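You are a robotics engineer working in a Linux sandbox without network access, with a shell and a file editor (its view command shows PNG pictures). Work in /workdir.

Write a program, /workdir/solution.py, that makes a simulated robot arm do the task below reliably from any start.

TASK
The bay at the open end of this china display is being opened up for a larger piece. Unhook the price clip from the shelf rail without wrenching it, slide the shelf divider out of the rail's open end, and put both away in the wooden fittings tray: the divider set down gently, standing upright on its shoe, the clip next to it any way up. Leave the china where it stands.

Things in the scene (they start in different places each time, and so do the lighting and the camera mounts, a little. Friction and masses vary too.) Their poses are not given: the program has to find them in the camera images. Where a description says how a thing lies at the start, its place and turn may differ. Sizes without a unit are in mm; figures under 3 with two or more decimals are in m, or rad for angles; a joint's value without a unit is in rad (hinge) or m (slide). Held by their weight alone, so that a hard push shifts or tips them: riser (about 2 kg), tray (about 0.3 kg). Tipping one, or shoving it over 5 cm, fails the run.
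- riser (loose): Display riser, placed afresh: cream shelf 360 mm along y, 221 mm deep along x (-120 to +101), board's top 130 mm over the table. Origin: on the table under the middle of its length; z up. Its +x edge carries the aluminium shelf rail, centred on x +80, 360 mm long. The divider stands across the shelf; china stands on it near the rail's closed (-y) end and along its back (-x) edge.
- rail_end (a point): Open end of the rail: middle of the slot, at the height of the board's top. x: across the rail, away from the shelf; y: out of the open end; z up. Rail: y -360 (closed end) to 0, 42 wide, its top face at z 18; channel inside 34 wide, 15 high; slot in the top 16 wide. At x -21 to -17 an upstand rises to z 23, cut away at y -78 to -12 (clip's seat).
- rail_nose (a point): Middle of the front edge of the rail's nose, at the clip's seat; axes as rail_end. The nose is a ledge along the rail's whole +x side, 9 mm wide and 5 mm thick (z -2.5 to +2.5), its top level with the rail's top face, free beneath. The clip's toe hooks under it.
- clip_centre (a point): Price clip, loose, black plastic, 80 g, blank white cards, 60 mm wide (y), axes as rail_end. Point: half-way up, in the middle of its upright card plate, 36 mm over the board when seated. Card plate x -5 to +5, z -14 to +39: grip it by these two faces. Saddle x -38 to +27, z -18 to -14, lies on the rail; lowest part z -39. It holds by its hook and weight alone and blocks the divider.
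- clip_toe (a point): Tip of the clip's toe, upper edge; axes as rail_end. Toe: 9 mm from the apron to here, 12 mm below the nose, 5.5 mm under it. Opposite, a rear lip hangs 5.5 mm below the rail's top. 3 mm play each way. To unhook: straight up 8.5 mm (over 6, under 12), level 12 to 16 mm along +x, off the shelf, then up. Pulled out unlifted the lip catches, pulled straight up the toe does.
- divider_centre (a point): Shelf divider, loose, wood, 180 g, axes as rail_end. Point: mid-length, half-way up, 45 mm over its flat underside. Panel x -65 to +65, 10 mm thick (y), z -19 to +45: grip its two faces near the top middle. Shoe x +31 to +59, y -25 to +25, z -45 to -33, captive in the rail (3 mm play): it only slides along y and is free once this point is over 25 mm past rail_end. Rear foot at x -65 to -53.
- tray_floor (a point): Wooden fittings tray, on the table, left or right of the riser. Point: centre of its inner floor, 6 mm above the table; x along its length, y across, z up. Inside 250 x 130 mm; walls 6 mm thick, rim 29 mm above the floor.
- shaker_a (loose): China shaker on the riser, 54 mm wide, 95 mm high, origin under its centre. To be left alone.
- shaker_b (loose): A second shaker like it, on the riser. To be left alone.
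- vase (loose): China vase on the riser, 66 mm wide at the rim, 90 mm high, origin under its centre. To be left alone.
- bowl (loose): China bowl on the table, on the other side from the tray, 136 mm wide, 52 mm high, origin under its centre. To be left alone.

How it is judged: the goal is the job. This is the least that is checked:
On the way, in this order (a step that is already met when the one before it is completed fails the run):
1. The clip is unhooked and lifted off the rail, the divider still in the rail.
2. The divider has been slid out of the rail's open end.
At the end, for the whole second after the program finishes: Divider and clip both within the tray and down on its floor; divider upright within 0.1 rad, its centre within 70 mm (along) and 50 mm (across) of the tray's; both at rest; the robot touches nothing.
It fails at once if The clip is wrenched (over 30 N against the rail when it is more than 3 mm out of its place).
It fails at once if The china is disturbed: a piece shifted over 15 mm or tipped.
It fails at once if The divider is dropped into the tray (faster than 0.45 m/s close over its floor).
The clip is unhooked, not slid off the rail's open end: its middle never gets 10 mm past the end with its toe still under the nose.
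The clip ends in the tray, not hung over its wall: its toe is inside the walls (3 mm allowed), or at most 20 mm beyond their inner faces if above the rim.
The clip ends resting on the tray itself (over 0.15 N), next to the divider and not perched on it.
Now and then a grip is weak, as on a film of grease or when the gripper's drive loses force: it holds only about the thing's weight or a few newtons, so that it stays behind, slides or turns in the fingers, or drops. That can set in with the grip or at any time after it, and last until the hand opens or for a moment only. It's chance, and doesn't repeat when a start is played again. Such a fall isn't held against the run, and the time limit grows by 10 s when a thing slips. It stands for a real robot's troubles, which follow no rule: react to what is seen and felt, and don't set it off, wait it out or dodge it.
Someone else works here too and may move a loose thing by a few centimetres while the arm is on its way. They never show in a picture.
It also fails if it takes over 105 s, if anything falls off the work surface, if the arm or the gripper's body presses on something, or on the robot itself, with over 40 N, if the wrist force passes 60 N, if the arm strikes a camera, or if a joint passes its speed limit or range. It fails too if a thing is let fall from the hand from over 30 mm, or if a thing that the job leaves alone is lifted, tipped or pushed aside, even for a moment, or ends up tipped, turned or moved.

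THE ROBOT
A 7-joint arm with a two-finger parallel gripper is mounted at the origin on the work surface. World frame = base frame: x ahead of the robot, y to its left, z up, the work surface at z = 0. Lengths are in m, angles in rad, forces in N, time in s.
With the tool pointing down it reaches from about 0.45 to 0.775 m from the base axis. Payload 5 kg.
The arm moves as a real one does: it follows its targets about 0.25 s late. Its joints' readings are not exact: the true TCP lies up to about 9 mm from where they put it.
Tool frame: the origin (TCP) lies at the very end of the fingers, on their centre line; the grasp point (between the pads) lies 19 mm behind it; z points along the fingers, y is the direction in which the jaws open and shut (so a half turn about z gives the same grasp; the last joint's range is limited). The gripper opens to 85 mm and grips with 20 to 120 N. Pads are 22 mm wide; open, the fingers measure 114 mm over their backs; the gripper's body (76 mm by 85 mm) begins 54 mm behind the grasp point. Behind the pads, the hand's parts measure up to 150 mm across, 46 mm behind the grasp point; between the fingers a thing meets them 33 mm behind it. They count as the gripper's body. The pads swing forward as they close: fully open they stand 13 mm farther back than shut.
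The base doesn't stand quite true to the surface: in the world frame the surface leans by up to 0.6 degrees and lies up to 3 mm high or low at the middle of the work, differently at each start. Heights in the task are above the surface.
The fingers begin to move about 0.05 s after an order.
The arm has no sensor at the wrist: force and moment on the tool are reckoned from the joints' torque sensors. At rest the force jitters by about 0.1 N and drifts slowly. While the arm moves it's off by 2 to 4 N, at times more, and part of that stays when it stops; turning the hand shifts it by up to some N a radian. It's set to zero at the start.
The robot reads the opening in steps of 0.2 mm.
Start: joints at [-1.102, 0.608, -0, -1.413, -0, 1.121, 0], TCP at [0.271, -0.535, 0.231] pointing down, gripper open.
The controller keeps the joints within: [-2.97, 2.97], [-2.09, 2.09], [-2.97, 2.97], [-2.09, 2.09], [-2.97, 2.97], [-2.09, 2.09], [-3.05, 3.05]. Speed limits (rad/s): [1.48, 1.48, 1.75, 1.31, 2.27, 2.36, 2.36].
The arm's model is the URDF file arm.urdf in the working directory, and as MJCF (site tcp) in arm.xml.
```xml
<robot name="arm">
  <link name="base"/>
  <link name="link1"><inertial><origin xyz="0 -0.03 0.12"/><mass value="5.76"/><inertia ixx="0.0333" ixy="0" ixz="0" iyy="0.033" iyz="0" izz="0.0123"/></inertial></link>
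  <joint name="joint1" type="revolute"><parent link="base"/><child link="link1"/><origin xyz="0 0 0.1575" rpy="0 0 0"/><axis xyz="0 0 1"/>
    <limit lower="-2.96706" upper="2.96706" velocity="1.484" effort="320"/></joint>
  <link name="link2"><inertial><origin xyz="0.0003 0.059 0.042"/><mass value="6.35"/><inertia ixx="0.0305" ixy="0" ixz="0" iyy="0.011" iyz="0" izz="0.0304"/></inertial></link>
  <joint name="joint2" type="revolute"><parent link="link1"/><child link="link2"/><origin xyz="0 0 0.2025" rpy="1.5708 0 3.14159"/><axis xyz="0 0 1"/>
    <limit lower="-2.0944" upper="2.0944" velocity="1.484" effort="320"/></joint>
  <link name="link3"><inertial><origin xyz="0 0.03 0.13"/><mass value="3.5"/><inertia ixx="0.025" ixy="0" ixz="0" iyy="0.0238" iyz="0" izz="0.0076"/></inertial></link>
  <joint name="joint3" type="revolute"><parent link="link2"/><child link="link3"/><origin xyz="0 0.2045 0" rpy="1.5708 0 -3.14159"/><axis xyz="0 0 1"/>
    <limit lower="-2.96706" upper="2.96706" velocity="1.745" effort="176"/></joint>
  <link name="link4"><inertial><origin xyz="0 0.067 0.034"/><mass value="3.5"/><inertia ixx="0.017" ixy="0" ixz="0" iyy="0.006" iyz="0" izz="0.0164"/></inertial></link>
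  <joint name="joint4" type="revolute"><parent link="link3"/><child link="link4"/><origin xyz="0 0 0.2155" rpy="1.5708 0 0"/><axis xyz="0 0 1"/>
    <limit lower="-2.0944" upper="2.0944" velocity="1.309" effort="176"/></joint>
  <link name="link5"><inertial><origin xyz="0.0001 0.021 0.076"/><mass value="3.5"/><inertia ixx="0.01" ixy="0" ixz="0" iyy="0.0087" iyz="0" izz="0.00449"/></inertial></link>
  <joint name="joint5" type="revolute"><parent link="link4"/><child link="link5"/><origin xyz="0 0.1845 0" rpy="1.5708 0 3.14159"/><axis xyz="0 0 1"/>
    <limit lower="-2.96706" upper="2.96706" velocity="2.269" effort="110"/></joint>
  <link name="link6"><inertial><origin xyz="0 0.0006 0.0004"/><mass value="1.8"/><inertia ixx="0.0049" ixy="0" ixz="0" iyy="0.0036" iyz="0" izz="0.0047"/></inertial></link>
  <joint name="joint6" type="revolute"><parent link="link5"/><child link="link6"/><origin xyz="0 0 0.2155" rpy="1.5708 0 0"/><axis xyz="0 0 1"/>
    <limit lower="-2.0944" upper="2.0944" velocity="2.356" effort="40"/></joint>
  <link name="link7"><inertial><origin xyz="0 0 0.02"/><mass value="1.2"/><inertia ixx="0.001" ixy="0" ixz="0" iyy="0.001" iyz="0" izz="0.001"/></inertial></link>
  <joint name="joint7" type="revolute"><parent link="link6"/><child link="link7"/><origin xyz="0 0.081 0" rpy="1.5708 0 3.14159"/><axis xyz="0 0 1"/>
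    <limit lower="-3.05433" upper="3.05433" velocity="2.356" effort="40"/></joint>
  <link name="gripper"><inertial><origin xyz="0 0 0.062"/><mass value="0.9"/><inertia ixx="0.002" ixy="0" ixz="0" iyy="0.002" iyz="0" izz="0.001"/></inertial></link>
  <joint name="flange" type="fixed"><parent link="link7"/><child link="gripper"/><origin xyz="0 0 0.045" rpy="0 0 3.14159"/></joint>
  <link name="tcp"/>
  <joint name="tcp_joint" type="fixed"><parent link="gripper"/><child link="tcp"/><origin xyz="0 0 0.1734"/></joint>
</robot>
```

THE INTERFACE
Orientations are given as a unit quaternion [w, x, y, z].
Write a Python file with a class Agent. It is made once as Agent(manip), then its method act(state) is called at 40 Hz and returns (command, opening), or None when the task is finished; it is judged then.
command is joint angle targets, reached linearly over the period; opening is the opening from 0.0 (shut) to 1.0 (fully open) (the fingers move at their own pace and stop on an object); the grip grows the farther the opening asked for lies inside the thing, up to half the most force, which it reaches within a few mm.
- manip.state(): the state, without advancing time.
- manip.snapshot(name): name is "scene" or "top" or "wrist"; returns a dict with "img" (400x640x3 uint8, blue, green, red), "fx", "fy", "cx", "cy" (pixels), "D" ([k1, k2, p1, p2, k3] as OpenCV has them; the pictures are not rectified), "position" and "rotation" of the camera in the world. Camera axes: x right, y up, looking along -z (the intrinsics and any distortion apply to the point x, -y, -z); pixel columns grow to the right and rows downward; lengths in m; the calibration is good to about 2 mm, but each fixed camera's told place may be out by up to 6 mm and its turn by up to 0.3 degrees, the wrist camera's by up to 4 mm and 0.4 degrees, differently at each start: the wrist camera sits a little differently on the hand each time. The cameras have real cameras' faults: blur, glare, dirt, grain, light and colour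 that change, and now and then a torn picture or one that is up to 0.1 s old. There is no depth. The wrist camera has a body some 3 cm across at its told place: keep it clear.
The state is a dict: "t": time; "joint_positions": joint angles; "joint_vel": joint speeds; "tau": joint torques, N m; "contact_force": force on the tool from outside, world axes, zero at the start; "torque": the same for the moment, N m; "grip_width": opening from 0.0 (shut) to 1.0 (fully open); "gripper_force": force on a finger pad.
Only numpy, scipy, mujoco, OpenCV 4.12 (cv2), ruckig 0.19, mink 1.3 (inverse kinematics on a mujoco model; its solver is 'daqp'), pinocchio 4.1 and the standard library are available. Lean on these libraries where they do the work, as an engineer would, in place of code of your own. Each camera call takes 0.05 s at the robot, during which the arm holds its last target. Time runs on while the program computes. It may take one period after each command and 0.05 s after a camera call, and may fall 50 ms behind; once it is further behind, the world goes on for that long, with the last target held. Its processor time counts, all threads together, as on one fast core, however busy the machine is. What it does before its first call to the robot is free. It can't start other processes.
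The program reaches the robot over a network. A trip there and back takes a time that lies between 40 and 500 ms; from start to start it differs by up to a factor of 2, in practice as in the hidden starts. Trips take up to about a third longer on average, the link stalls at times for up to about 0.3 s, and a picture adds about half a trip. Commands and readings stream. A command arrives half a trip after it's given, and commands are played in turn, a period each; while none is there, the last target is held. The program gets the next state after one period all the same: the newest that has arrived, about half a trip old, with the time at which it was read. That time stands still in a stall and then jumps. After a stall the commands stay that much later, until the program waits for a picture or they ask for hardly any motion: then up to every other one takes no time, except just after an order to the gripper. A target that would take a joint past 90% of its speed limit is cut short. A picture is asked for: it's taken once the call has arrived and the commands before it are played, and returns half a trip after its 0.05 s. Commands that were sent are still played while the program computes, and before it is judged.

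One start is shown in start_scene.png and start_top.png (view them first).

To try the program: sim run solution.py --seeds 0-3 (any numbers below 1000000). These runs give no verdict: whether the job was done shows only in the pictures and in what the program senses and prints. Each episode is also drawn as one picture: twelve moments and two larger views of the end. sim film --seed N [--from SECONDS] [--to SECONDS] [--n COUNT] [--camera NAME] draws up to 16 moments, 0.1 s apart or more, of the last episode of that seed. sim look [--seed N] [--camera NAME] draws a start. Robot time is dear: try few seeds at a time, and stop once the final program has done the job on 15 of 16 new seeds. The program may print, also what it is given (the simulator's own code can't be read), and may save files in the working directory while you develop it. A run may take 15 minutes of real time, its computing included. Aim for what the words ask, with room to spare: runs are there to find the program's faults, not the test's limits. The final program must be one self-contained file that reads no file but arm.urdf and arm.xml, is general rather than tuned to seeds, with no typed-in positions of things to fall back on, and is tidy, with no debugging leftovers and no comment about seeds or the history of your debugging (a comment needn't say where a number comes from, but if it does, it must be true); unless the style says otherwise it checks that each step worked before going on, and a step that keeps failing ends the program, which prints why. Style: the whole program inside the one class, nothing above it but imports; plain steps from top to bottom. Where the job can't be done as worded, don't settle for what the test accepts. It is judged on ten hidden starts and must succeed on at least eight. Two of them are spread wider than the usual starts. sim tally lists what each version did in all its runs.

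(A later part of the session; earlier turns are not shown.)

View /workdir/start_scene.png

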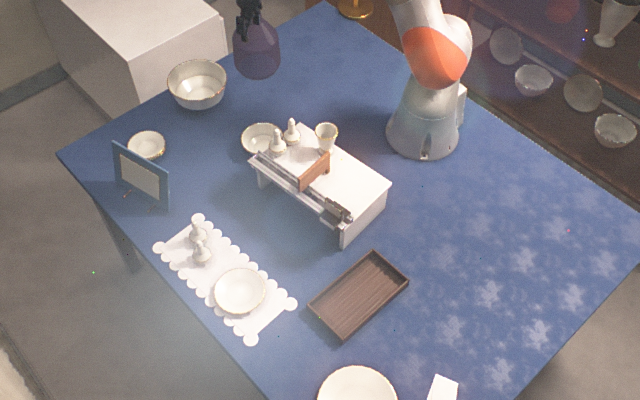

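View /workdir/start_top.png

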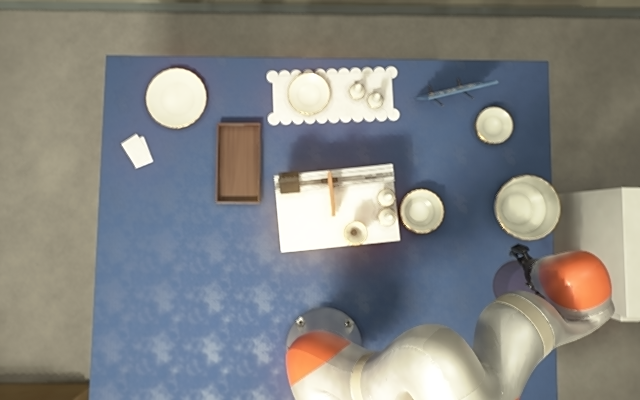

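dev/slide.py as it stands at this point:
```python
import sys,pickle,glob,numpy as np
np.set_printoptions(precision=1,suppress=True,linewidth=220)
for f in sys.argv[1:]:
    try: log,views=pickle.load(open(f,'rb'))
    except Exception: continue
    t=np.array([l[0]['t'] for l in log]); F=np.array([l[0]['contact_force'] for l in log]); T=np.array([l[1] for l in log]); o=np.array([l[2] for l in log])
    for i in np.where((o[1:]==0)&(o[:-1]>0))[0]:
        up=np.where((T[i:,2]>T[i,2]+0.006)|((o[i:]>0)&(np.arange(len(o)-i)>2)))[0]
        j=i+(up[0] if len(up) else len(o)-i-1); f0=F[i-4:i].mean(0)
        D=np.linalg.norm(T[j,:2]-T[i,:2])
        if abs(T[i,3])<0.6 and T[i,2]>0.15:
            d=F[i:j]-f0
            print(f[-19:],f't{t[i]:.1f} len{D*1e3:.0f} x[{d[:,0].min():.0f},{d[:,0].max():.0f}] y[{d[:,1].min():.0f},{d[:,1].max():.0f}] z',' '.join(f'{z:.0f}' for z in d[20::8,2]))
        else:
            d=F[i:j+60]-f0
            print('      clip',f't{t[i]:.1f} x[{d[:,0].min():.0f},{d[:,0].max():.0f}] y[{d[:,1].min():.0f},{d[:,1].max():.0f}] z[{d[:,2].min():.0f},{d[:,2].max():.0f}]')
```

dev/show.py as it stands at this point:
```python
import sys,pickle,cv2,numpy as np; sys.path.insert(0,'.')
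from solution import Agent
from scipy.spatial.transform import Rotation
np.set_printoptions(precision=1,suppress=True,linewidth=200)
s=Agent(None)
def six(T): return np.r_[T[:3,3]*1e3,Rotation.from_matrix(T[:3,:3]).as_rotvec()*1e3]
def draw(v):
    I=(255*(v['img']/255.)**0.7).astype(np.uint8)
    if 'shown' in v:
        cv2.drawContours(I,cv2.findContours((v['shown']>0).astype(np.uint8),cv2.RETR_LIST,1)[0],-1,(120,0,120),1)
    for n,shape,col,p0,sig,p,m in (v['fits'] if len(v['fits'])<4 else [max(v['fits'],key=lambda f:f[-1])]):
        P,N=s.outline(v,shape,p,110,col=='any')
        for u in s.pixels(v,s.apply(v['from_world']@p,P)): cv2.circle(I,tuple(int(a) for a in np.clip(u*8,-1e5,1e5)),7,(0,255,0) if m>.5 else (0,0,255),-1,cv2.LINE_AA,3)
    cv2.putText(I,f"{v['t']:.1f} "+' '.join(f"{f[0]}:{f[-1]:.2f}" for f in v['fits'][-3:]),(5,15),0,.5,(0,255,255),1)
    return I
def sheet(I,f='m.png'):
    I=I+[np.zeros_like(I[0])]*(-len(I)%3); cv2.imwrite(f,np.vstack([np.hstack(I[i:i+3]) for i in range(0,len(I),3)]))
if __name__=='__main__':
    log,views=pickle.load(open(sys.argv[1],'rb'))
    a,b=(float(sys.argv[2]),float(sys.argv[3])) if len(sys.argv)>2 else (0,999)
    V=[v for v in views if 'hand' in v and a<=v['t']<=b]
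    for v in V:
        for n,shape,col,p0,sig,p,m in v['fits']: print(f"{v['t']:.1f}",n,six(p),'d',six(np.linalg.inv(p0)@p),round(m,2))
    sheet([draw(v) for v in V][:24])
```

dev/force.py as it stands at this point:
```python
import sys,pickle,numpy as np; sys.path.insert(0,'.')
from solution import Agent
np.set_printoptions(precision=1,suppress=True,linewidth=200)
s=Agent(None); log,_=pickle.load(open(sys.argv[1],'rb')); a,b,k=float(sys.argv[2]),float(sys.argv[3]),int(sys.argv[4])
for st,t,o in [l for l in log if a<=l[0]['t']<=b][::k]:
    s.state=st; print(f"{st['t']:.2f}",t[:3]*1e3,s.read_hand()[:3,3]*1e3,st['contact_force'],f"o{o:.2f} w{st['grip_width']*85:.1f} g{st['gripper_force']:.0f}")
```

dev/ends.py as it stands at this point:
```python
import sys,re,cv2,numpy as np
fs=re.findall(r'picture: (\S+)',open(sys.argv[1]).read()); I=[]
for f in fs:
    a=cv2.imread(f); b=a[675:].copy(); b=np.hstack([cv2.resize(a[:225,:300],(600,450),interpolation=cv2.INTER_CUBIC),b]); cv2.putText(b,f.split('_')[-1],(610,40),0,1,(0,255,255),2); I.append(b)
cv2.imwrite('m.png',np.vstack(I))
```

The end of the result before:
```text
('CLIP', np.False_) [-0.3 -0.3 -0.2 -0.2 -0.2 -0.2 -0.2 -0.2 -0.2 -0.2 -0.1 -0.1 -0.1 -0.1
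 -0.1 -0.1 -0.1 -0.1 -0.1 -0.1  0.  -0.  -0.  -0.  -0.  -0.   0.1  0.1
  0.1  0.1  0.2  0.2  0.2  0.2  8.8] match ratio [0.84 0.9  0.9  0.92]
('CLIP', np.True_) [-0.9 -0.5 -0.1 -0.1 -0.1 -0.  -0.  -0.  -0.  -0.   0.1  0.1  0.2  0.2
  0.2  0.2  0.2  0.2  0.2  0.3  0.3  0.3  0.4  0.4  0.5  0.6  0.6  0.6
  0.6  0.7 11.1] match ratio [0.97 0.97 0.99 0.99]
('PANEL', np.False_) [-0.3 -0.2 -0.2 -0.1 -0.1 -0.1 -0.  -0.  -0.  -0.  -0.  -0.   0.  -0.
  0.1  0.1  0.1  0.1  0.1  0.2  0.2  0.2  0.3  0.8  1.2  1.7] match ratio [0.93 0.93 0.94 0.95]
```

```bash
cd /workdir; cat solution.py dev/shim.py > dev/run.py; sim run dev/run.py --seeds 307 | tee o.txt; python3 dev/slide.py $(grep -o 'data/r_[0-9_]*.pkl' o.txt); sed -n 66,300p solution.py
```

```text
seed 307: ran (55.38 s, 3.67 s of it while the program computed)
  peaks (forces smoothed over 0.04 s; joint_speed as a share of its limit): {'wrist_N': 17.57, 'joint_speed': 0.75}
  printed:
     14.4 clip unhooked   [ -0.1 0.7]
     26.1 clip in the tray   [ rel z5.0 g7 Fmax19]
     40.9 divider out of the rail   [ -0.2]
     43.4 it has slipped in the fingers   []
     53.2 divider upright in the tray   [ rel z0.2 g7 Fmax4]
     53.2 done   []
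    file data/r_1799226881_4206.pkl trip 0.09
seed 307 drawn, picture: /workdir/pics/film_58_307.png
1 run
      clip t8.0 x[-2,0] y[-0,1] z[-3,9]
1799226881_4206.pkl t32.6 len267 x[-3,2] y[-5,1] z 4 4 4 3 4 7 6 8 9 10 10 10 13 14 14 15 15 16 16 11 -2 -3 -3 -3 -3 -4 -4 -4 -3 -4 -3 -3 -2 -2 -3 -2 -3
        self.state = state
        try:
            return next(self.steps, None)
        except RuntimeError as why:
            self.say(f"stopped, because {why}")
            return None

    def say(self, text):
        print(f"{self.state['t']:5.1f} s: {text}")

    # ---------------------------------------------------------------- the job

    def job(self):
        self.start_up()
        self.find_riser_and_tray()
        yield from self.move(self.target + 0.12 * self.UP, self.over_clip_seat())
        yield from self.calibrate_wrist_camera()

        yield from self.unhook_clip()
        clip_xs = yield from self.put_clip_away()

        y = yield from self.find_divider_in_rail()
        if y is None:
            divider = yield from self.find_divider_on_shelf()
            self.say("the divider is not in the rail, so it cannot be slid out; taking it from the shelf")
            yield from self.pick_up_divider(divider)
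        else:
            yield from self.slide_divider_out(y)
        yield from self.put_divider_away(clip_xs)
        self.say("done")

    def start_up(self):
        self.arm.update(np.array(self.state["joint_positions"]))
        hand = self.read_hand()
        self.target = np.r_[hand[:3, 3], self.yaw(hand)]
        self.mount = np.linalg.inv(hand) @ self.camera_pose(self.manip.snapshot("wrist"))

    def find_riser_and_tray(self):
        """Rough places from a fixed camera: a bright rectangle and a brown one on the blue cloth."""
        risers, trays = [], []
        for camera in ("top", "scene"):
            view = self.manip.snapshot(camera)
            view["from_world"] = np.linalg.inv(self.camera_pose(view))
            blue, green, red = cv2.split(cv2.GaussianBlur(view["img"], (0, 0), 0.8).astype(np.float32))
            cloth, white = np.percentile(red, [25, 97])
            bright = np.clip((red - cloth) / (white - cloth), 0, 1)
            blueness = (blue - red) / (red + green + blue + 30)
            blueness /= max(np.percentile(blueness, 75), 0.03)
            brown = np.clip(0.8 - 2 * blueness, 0, 1) * (green < 0.88 * white)
            risers.append(self.find_rectangle(view, bright, self.BOARD_HEIGHT, (0.225, 0.360), 0.8))
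            trays.append(self.find_rectangle(view, brown, 0.035, (0.262, 0.142), np.pi / 2))
            (riser, riser_score), (tray, tray_score) = self.best(risers), self.best(trays)
            if min(riser_score, tray_score) > 1.0:
                break
        if min(riser_score, tray_score) < 0.7:
            raise RuntimeError("the fixed cameras do not show both the riser and the tray")
        self.rail = riser @ self.frame(0.075, 0.180)
        self.tray = tray @ self.frame(z=-0.029)

    def calibrate_wrist_camera(self):
        """Find how the camera sits on the hand from where it sees the open fingers' black pads."""
        offsets = []
        grid = np.arange(-0.005, 0.0051, 0.0005)
        for _ in range(2 * self.TRIES):
            view = yield from self.picture()
            view["shown"][:335] = 1     # the links hide the pads only below this row
            view["shown"][335:] = 0
            guesses = [self.search(view, self.OPEN_PADS, "black", view["hand"] @ self.frame(z=z), 0.0007,
                                   x=grid, y=grid)[0] for z in grid[2::4]]
            pads, match = self.best_fit(view, self.OPEN_PADS, "black", guesses, (0.001, 0.001, 0.001, 0, 0, 0), 3)
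            if match > 0.45:
                offsets.append((np.linalg.inv(pads) @ view["hand"])[:3, 3])
            if len(offsets) == 3:
                self.camera_fix = self.frame(*np.median(offsets, axis=0))
                return
        raise RuntimeError("the wrist camera does not show the fingers' pads")

    def unhook_clip(self):
        """Grip the clip by its card plate and take it up, out and up, checking that it comes along."""
        self.opening = 1.0
        yield from self.locate_riser(self.over_clip_seat)
        clip = self.rail @ self.frame(*self.CLIP_SEAT)
        outward = np.r_[self.rail[:2, 0], 0, 0]
        for _ in range(self.TRIES + 1):
            clip = yield from self.straddle(self.CLIP, clip, (0, 0, -0.003, -np.pi / 2), 0.024)
            grasp = self.target.copy()
            if not (yield from self.grip(clip, 0.010)):
                self.say("no firm grip on the clip")
            elif not (yield from self.lift(self.CLIP, 0.009, 0.002)):
                self.say("the clip did not come up with the hand")
            elif not (yield from self.push(0.013 * outward, 0.012, 7)):
                self.say("the clip's lip caught on the rail")
            elif not (yield from self.lift(self.CLIP, 0.020, 0.004)):
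                self.say("the grip on the clip gave way above the rail")
                above_seat = (self.tool(self.target) @ self.held)[2, 3] - clip[2, 3]
                yield from self.push(-max(above_seat - 0.008, 0) * self.UP, 0.012, 8)
            else:
                self.say("clip unhooked")
                return
            # Back to its seat, to be gripped afresh.
            yield from self.push((grasp - self.target) * [1, 1, 0, 0], 0.012, 7)
            yield from self.let_go(1.0)
        raise RuntimeError("the clip will not come off the rail")

    def lift(self, shape, height, tolerance):
        """Raise the held thing. True if the grip stays firm and the thing is seen to come up with it."""
        for _ in range(3):
            before = yield from self.picture()
            held = self.fit_held(before, shape, self.held)
            if held is not None:
                break
        else:
            return False
        raised = yield from self.push(height * self.UP, 0.02, 14)
        for _ in range(2):
            slip = self.slip_between(before, (yield from self.picture()), shape, held, height)
            if slip < tolerance:
                return raised and self.grip_is_firm()
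        self.held = self.frame(z=slip) @ self.held
        return False

    def put_clip_away(self):
        """Set the clip down in the tray's near end. Returns where its corners lie along the tray."""
        by_plate = turn, opening = -np.pi / 2, 1.0
        for _ in range(self.TRIES):
            released, felt = yield from self.set_down_in_tray(self.CLIP, -0.071, turn, opening)
            clip = yield from self.see_clip_where_left(released)
            if clip is None and felt:
                self.say("the clip was felt to stand on the tray's floor, but the camera cannot confirm it")
                return self.corners(self.CLIP, np.linalg.inv(self.tray) @ released)[:, 0]
            if clip is None:
                clip = yield from self.find_fallen_clip(released[:2, 3])
            x, y, _ = self.corners(self.CLIP, np.linalg.inv(self.tray) @ clip).T
            if abs(x).max() < 0.129 and abs(y).max() < 0.069 and (x.max() < -0.027 or x.min() > 0.027):
                self.say("clip in the tray")
                return x
            self.say("the clip is not in its place")
            off_seat = np.linalg.norm((np.linalg.inv(self.rail) @ clip)[:3, 3] - self.CLIP_SEAT)
            if off_seat < 0.007 and abs(clip[2, 0]) < 0.06:
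                yield from self.unhook_clip()
                turn, opening = by_plate
            else:
                turn, opening = yield from self.pick_up_clip(clip)
                if off_seat < 0.025:    # perched on the rail, its toe may still be under the nose
                    yield from self.push(0.002 * self.UP, 0.02, 14)
                    yield from self.push(0.012 * np.r_[self.rail[:2, 0], 0, 0], 0.012, 7)
        raise RuntimeError("the clip will not stay in its end of the tray")

    def pick_up_clip(self, clip):
        """Pick the clip up as it lies. Returns the turn and the opening with which to set it down."""
        on_side = abs(clip[2, 1]) > 0.5
        jaws, thickness, opening, centre = (0, 0.010, 0.5, 0.015) if on_side else (1, 0.060, 0.95, 0.0)
        heights = self.corners(self.CLIP, clip)[:, 2]
        low = max(heights.min() + 0.004, heights.max() - 0.046)
        yaw = np.arctan(-clip[0, jaws] / (clip[1, jaws] + 1e-9))
        for height, turn in itertools.product((low, low + 0.012, heights.max() - 0.022), (0, -np.pi, np.pi)):
            grasp = np.r_[(clip @ [0, 0, centre, 1])[:2], height, yaw + turn]
            if self.has_room(grasp, opening, self.FULL_DISPLAY):
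                yield from self.take(clip, grasp, opening, thickness)
                return (-np.pi / 2 if on_side else 0), opening
        raise RuntimeError("the clip lies where the hand has no room to take it")

    def slide_divider_out(self, y):
        """Slide the divider from y to the rail's end, see that the grip carries it, and take it out."""
        along = np.r_[self.rail[:2, 1], 0, 0]
        for _ in range(self.TRIES + 1):
            divider = self.rail @ self.frame(self.DIVIDER_X, y, self.DIVIDER_Z)
            seen = yield from self.straddle(self.PANEL, divider, (0.003, 0, 0.005, 0), 0)
            y = (np.linalg.inv(self.rail) @ seen)[1, 3]
            stop = max(y, -0.030)
            slide = (stop - y) * along + 0.001 * self.UP    # the shoe rides just off the channel's floor
            unloaded = self.state["contact_force"][2]
            if not (yield from self.grip(self.rail @ self.frame(self.DIVIDER_X, y, self.DIVIDER_Z), 0.010)):
                self.say("no firm grip on the divider")
            elif not (yield from self.push(slide, 0.07, 9)):
                self.say("the divider jammed in the rail")
            elif not (yield from self.carries_divider(unloaded)):
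                self.say("the divider did not come up with the hand")
            elif not (yield from self.push((0.042 - stop) * along, 0.07, 9)):
                self.say("the divider jammed at the rail's end")
                beyond = (self.target - self.hand_at(self.rail, 0, stop, 0, 0)) @ along
                yield from self.push(-beyond * along, 0.03, 9)
            else:
                self.say("divider out of the rail")
                return
            y = (np.linalg.inv(self.rail) @ self.tool(self.target))[1, 3]
            yield from self.let_go(0.5)
        raise RuntimeError("the divider will not come out of the rail")

    def carries_divider(self, unloaded):
        """Lift the divider within its play in the rail and lower it to mid-play. True if it came up with the hand."""
        yield from self.ease_shoe(unloaded)
        if not (yield from self.lift(self.PANEL, 0.002, 0.0006)):
            return False
        yield from self.ease_shoe(unloaded)
        yield from self.move(self.target - 0.001 * self.UP, speed=0.02)
        return True

    def ease_shoe(self, unloaded):
        """Take the shoe off the channel's floor or its lips if it bears on them, lest it drag the riser along."""
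        load = self.state["contact_force"][2] - unloaded
        if abs(load) > 6:
            yield from self.move(self.target + 0.001 * np.sign(load) * self.UP, speed=0.02)

    def find_divider_in_rail(self):
        """The divider's y from rail_end, or None."""
        self.opening = 0.5
        yield from self.travel(self.over_rail())
        for _ in range(self.TRIES):
            view = yield from self.locate_riser(self.over_rail)
            tried = [self.search(view, self.PANEL, "warm", self.rail @ self.frame(self.DIVIDER_X, y, self.DIVIDER_Z),
                                 0.003, y=np.arange(-0.02, 0.021, 0.002)) for y in np.arange(-0.32, -0.03, 0.04)]
            divider, _ = self.best(tried)
            divider, _ = self.search(view, self.PANEL, "any", divider, 0.002, y=np.arange(-0.012, 0.0125, 0.001))
            divider, match = self.fit(view, self.PANEL, "any", divider, (0.002, 0.003, 0.001, 0, 0, 0.02), 4)
            if match > 0.5:
                return (np.linalg.inv(self.rail) @ divider)[1, 3]
        return None

    def find_divider_on_shelf(self):
        """The pose of a divider that stands on the board, turned any way."""
        middle = self.rail @ self.frame(-0.1, -0.16, self.DIVIDER_Z)
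        top_face = np.c_[self.PANEL[:, :4], self.PANEL[:, 5] - 0.001, self.PANEL[:, 5]]
        near = np.arange(-0.012, 0.0125, 0.002)
        for side in (0.0, 0.04):
            yield from self.travel(self.hand_at(middle, -0.03, side, 0.15, 0))
            view = yield from self.picture()
            rough, _ = self.best(self.search(view, top_face, "warm", middle @ self.frame(rz=yaw), 0.003, middle,
                                             x=np.arange(-0.06, 0.061, 0.004), y=np.arange(-0.12, 0.121, 0.004))
                                 for yaw in np.arange(0, np.pi, 0.07))
            guesses = [self.search(view, self.DIVIDER, "any", rough @ self.frame(rz=turn), 0.002,
                                   x=near, y=near, rz=5 * near)[0] for turn in (0, np.pi)]
            divider, match = self.best_fit(view, self.DIVIDER, "any", guesses, (0.003, 0.003, 0.001, 0, 0, 0.03), 4)
            if match > 0.6:
                return divider
```

```bash
cd /workdir; f=data/r_1799226881_4206.pkl; python3 dev/show.py $f 41 60; python3 dev/force.py $f 40.5 52 12
```

View /workdir/m.png

```text
43.5 TRAY [521.6 372.8   4.    0.    0.   -6.6] d [ 1.2 -0.1  0.7  0.   0.   3.6] 0.97
43.5 DIVIDER [564.  390.5 142.2   0.1  35.  -11. ] d [-1.7 -0.4 -6.1 -0.  34.8 -0.7] 0.75
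43.5 DIVIDER [564.  390.5 142.2   0.1  37.6 -10.9] d [ -0.4  -0.4  -2.4   0.  -12.6  -0.6] 0.78
43.5 DIVIDER [563.9 390.4 141.7   0.1  34.6 -11.1] d [-0.2 -0.1 -0.5  0.  -0.4 -0.1] 0.76
45.4 TRAY [521.7 372.3   2.5   0.    0.   -6.4] d [ 0.1 -0.5 -1.5  0.   0.   0.3] 0.99
45.4 DIVIDER [566.9 390.6  92.2  -0.   35.8  -7.5] d [-0.  -0.2 -0.8 -0.   1.2  0. ] 0.75
45.4 DIVIDER [566.9 390.6  92.2  -0.   35.8  -7.5] d [-0.  -0.2 -0.8 -0.   1.2  0. ] 0.75
45.4 DIVIDER [566.8 390.6  92.   -0.   35.7  -7.1] d [-0.  -0.1 -0.2 -0.  -0.1  0.4] 0.75
53.4 TRAY [521.7 372.5   4.1   0.    0.   -3.8] d [-0.   0.2  1.6  0.   0.   2.6] 1.0
53.4 DIVIDER [567.2 389.6  48.6   0.    0.   -2.6] d [ 0.2 -0.7  1.1  0.   0.   4.6] 0.77
40.51 [485.3 236.7 180.1] [486.9 223.4 180.1] [-4.8 -2.6 -2. ] o0.00 w9.4 g58
40.81 [485.3 236.7 180.1] [485.4 235.1 180.1] [-3.5 -2.1 -2.5] o0.00 w9.4 g58
41.11 [485.3 236.7 194.7] [485.2 236.5 180.1] [-3.8 -2.9 -2.2] o0.00 w9.2 g62
41.41 [488.  241.6 235.3] [485.2 236.6 192.8] [-3.6 -0.8 -5.6] o0.00 w9.2 g62
41.71 [521.7 303.8 237.1] [488.7 242.3 227.3] [-5.4 -3.9 -3.3] o0.00 w9.2 g62
42.01 [560.3 375.1 237.1] [517.  292.7 236.7] [-4.7 -2.8 -3.4] o0.00 w9.2 g62
42.31 [568.8 390.9 206.2] [554.1 361.3 237. ] [-4.1 -0.6 -2. ] o0.00 w9.2 g62
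42.60 [568.8 390.9 155.8] [567.3 387.5 212.6] [-3.2 -2.3 -1.3] o0.00 w9.2 g62
42.91 [568.8 390.9 153.3] [568.7 390.7 165.4] [-3.2 -1.1 -2.3] o0.00 w9.2 g62
43.21 [568.8 390.9 153.3] [568.7 390.8 154.3] [-2.9 -1.  -2.1] o0.00 w9.2 g62
44.03 [571.4 391.2 153.2] [568.7 390.9 153.2] [-3.2 -1.3 -2.1] o0.00 w9.2 g62
44.33 [571.9 391.3 124.6] [570.6 391.1 152.6] [-3.1 -1.6 -1.6] o0.00 w9.2 g62
44.63 [571.9 391.3 104.6] [571.9 391.3 130. ] [-2.2 -0.4 -1.9] o0.00 w9.2 g62
44.93 [571.9 391.3 104.6] [571.8 391.2 107.8] [-2.7 -1.  -3.3] o0.00 w9.2 g62
45.23 [571.9 391.3 104.6] [571.8 391.3 104.8] [-2.  -1.1 -2.5] o0.00 w9.2 g62
46.00 [572.  390.8  97.2] [571.8 391.2 104.2] [-2.5 -1.  -1.8] o0.00 w9.2 g62
46.30 [572.  390.8  97.2] [571.9 390.8  98.6] [-3.  -0.8 -1.3] o0.00 w9.2 g62
46.60 [572.  390.8  92.8] [571.9 390.8  97.2] [-3.8 -0.8 -0.6] o0.00 w9.2 g62
46.90 [572.  390.8  82.3] [571.9 390.8  93.5] [-4.  -1.1 -1.2] o0.00 w9.2 g62
47.20 [572.  390.8  72.5] [571.9 390.8  84. ] [-3.5 -1.1 -1.6] o0.00 w9.2 g62
47.50 [572.  390.8  72.2] [571.9 390.7  74.6] [-3.2 -0.2 -3.2] o0.00 w9.2 g62
47.80 [572.  390.8  71.7] [571.9 390.8  72.3] [-3.   0.6 -2.6] o0.12 w9.2 g62
48.10 [572.  390.8  70.2] [571.9 390.7  71.7] [-2.7  0.4 -2.3] o0.12 w9.9 g7
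48.40 [572.  390.8  68.7] [571.9 390.8  70.3] [-2.8  0.3 -2.6] o0.12 w9.9 g7
48.70 [572.  390.8  67.2] [571.9 390.7  68.8] [-2.3  0.6 -2.4] o0.12 w9.9 g7
49.00 [572.  390.8  65.7] [571.9 390.8  67.4] [-3.4 -0.  -1.9] o0.12 w9.9 g7
49.30 [572.  390.8  64.2] [571.9 390.7  65.8] [-3.1  0.3 -2. ] o0.12 w9.9 g7
49.60 [572.  390.8  62.7] [571.9 390.7  64.3] [-2.5  0.1 -1.5] o0.12 w9.9 g7
49.90 [572.  390.8  61.2] [571.9 390.7  62.8] [-2.9  0.5 -1.7] o0.12 w9.9 g7
50.20 [572.  390.8  59.7] [571.9 390.8  61.3] [-2.1  0.8 -1.8] o0.12 w9.9 g7
50.49 [571.9 390.8  61.3] [572.  390.8  60.3] [-1.9  0.9 -0.5] o0.12 w9.9 g7
50.80 [571.9 390.8  61.3] [571.8 390.7  61.1] [-2.7  0.3 -3.1] o0.14 w9.9 g7
51.10 [571.9 390.8  61.3] [571.9 390.8  61.3] [-2.8  0.2 -0.9] o0.38 w20.6 g0
51.40 [571.9 390.8  61.3] [571.9 390.8  61.3] [-2.8  0.1 -1. ] o0.50 w41.2 g0
51.70 [571.9 390.8  69.3] [571.9 390.8  61.3] [-2.6  0.2 -0.9] o0.50 w42.5 g0
52.00 [571.9 390.8 140.7] [571.8 390.7  69.5] [-2.3 -1.3 -4.7] o0.50 w42.5 g0
```

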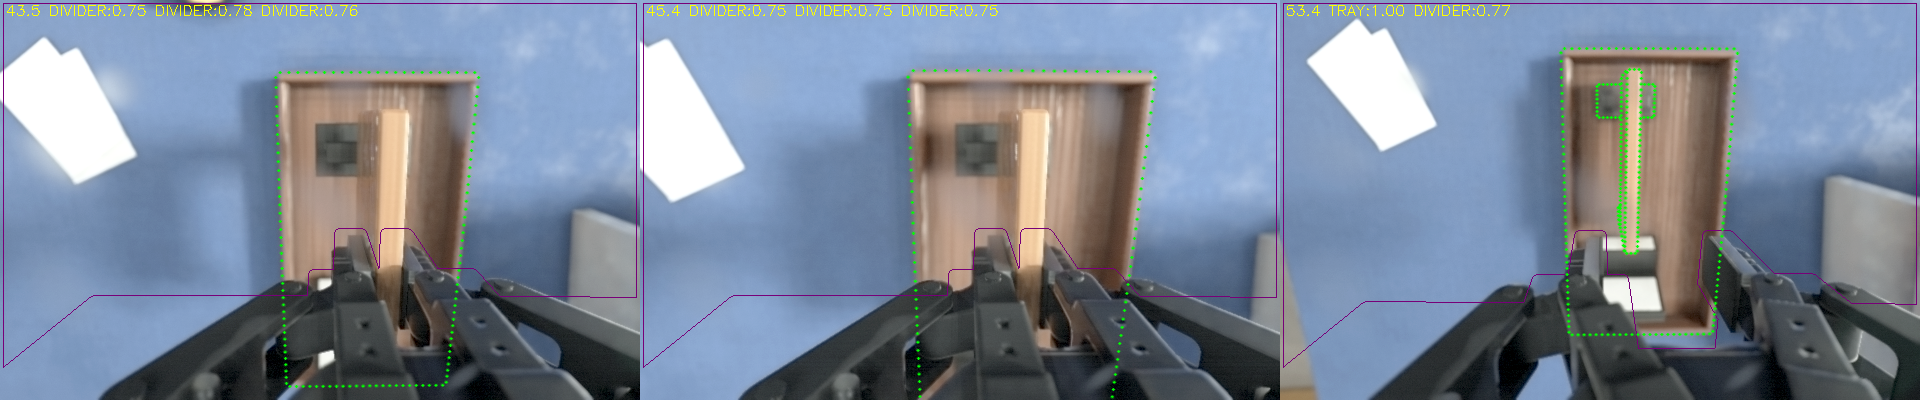

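```bash
cd /workdir; sim run solution.py --seeds 400-403 | tee o.txt; python3 dev/ends.py o.txt; sim tally | tail -1
```

View /workdir/m.png

```text
seed 400: ran (54.09 s, 3.05 s of it while the program computed)
  peaks (forces smoothed over 0.04 s; joint_speed as a share of its limit): {'wrist_N': 19.06, 'joint_speed': 0.74}
  printed:
     14.7 s: clip unhooked
     26.6 s: clip in the tray
     39.9 s: divider out of the rail
     51.8 s: divider upright in the tray
     51.8 s: done
seed 401: ran (62.02 s, 3.26 s of it while the program computed)
  peaks (forces smoothed over 0.04 s; joint_speed as a share of its limit): {'wrist_N': 20.53, 'joint_speed': 0.74}; upsets: ['tray was moved 19 mm at 22.8 s']
  printed:
     10.9 s: the clip did not come up with the hand
     20.4 s: clip unhooked
     33.0 s: clip in the tray
     47.6 s: divider out of the rail
     59.8 s: divider upright in the tray
     59.8 s: done
seed 402: ran (56.91 s, 2.98 s of it while the program computed)
  peaks (forces smoothed over 0.04 s; joint_speed as a share of its limit): {'wrist_N': 26.21, 'joint_speed': 0.74}; upsets: ['tray was moved 20 mm at 8.8 s']
  printed:
     16.8 s: clip unhooked
     29.1 s: clip in the tray
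     43.0 s: divider out of the rail
     54.9 s: divider upright in the tray
     54.9 s: done
seed 403: ran (53.33 s, 3.35 s of it while the program computed)
  peaks (forces smoothed over 0.04 s; joint_speed as a share of its limit): {'wrist_N': 16.71, 'joint_speed': 0.75}; upsets: ['tray was moved 28 mm at 16.5 s']
  printed:
     14.5 s: clip unhooked
     25.8 s: clip in the tray
     39.4 s: divider out of the rail
     51.1 s: divider upright in the tray
     51.1 s: done
seed 400 drawn, picture: /workdir/pics/film_62_400.png
seed 401 drawn, picture: /workdir/pics/film_62_401.png
seed 402 drawn, picture: /workdir/pics/film_62_402.png
seed 403 drawn, picture: /workdir/pics/film_62_403.png
4 run
version 23, solution.py as it stands: 4 runs, on seeds 400-403; peak wrist force 26 N, highest fall 4 mm, largest shift of a thing to be left alone 0 mm
```

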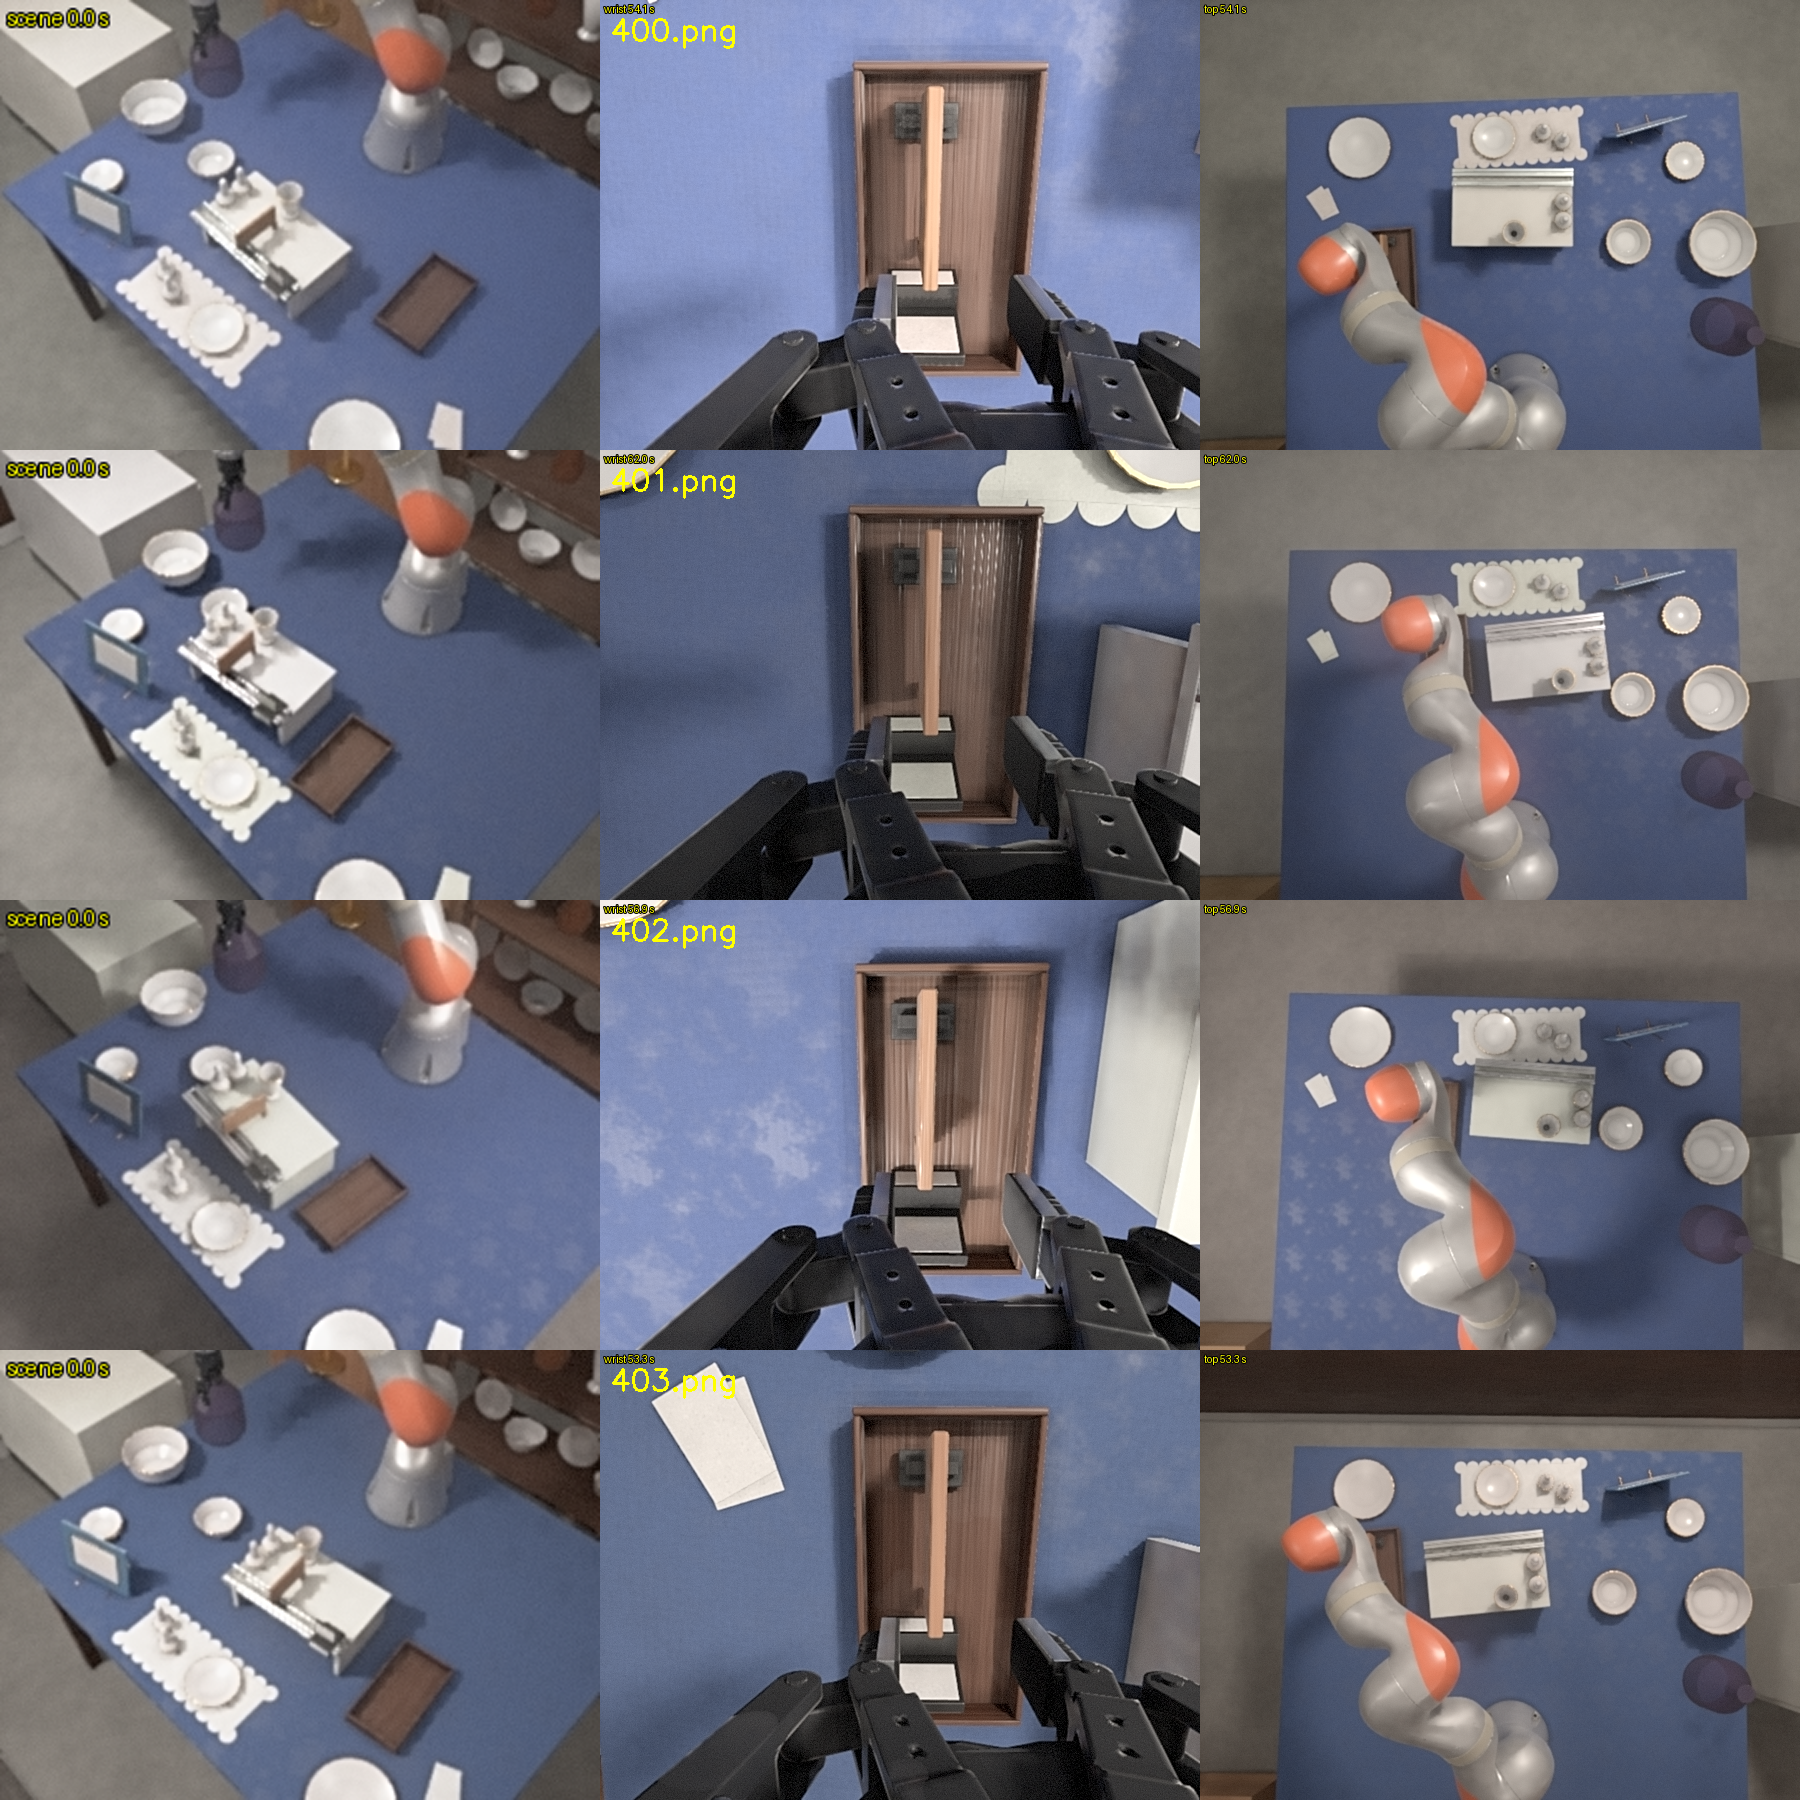

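```bash
cd /workdir; sim run solution.py --seeds 404-407 | tee o.txt; python3 dev/ends.py o.txt; sim tally | tail -1
```

View /workdir/m.png

```text
seed 404: ran (63.8 s, 5.37 s of it while the program computed)
  peaks (forces smoothed over 0.04 s; joint_speed as a share of its limit): {'wrist_N': 23.68, 'joint_speed': 0.74}; upsets: ['tray was moved 27 mm at 17.1 s']
  printed:
     14.5 s: clip unhooked
     28.7 s: clip in the tray
     42.6 s: divider out of the rail
     57.2 s: the divider is not in its place
     62.4 s: stopped, because the hand met something on its way down
seed 405: ran (58.47 s, 3.48 s of it while the program computed)
  peaks (forces smoothed over 0.04 s; joint_speed as a share of its limit): {'wrist_N': 23.65, 'joint_speed': 0.55}
  printed:
     14.2 s: clip unhooked
     28.3 s: clip in the tray
     42.3 s: divider out of the rail
     56.2 s: divider upright in the tray
     56.2 s: done
seed 406: ran (63.91 s, 4.4 s of it while the program computed)
  peaks (forces smoothed over 0.04 s; joint_speed as a share of its limit): {'wrist_N': 18.22, 'joint_speed': 0.65}
  printed:
     10.6 s: the clip did not come up with the hand
     19.6 s: clip unhooked
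     33.1 s: clip in the tray
     46.5 s: divider out of the rail
     61.4 s: divider upright in the tray
     61.4 s: done
seed 407: ran (63.29 s, 3.97 s of it while the program computed)
  peaks (forces smoothed over 0.04 s; joint_speed as a share of its limit): {'wrist_N': 20.26, 'joint_speed': 0.56}
  printed:
     14.8 s: clip unhooked
     28.6 s: clip in the tray
     39.8 s: the divider did not come up with the hand
     47.2 s: divider out of the rail
     60.9 s: divider upright in the tray
     60.9 s: done
seed 404 drawn, picture: /workdir/pics/film_66_404.png
seed 405 drawn, picture: /workdir/pics/film_66_405.png
seed 406 drawn, picture: /workdir/pics/film_66_406.png
seed 407 drawn, picture: /workdir/pics/film_66_407.png
4 run
version 23, solution.py as it stands: 8 runs, on seeds 400-407; peak wrist force 26 N, highest fall 4 mm, largest shift of a thing to be left alone 0 mm
```

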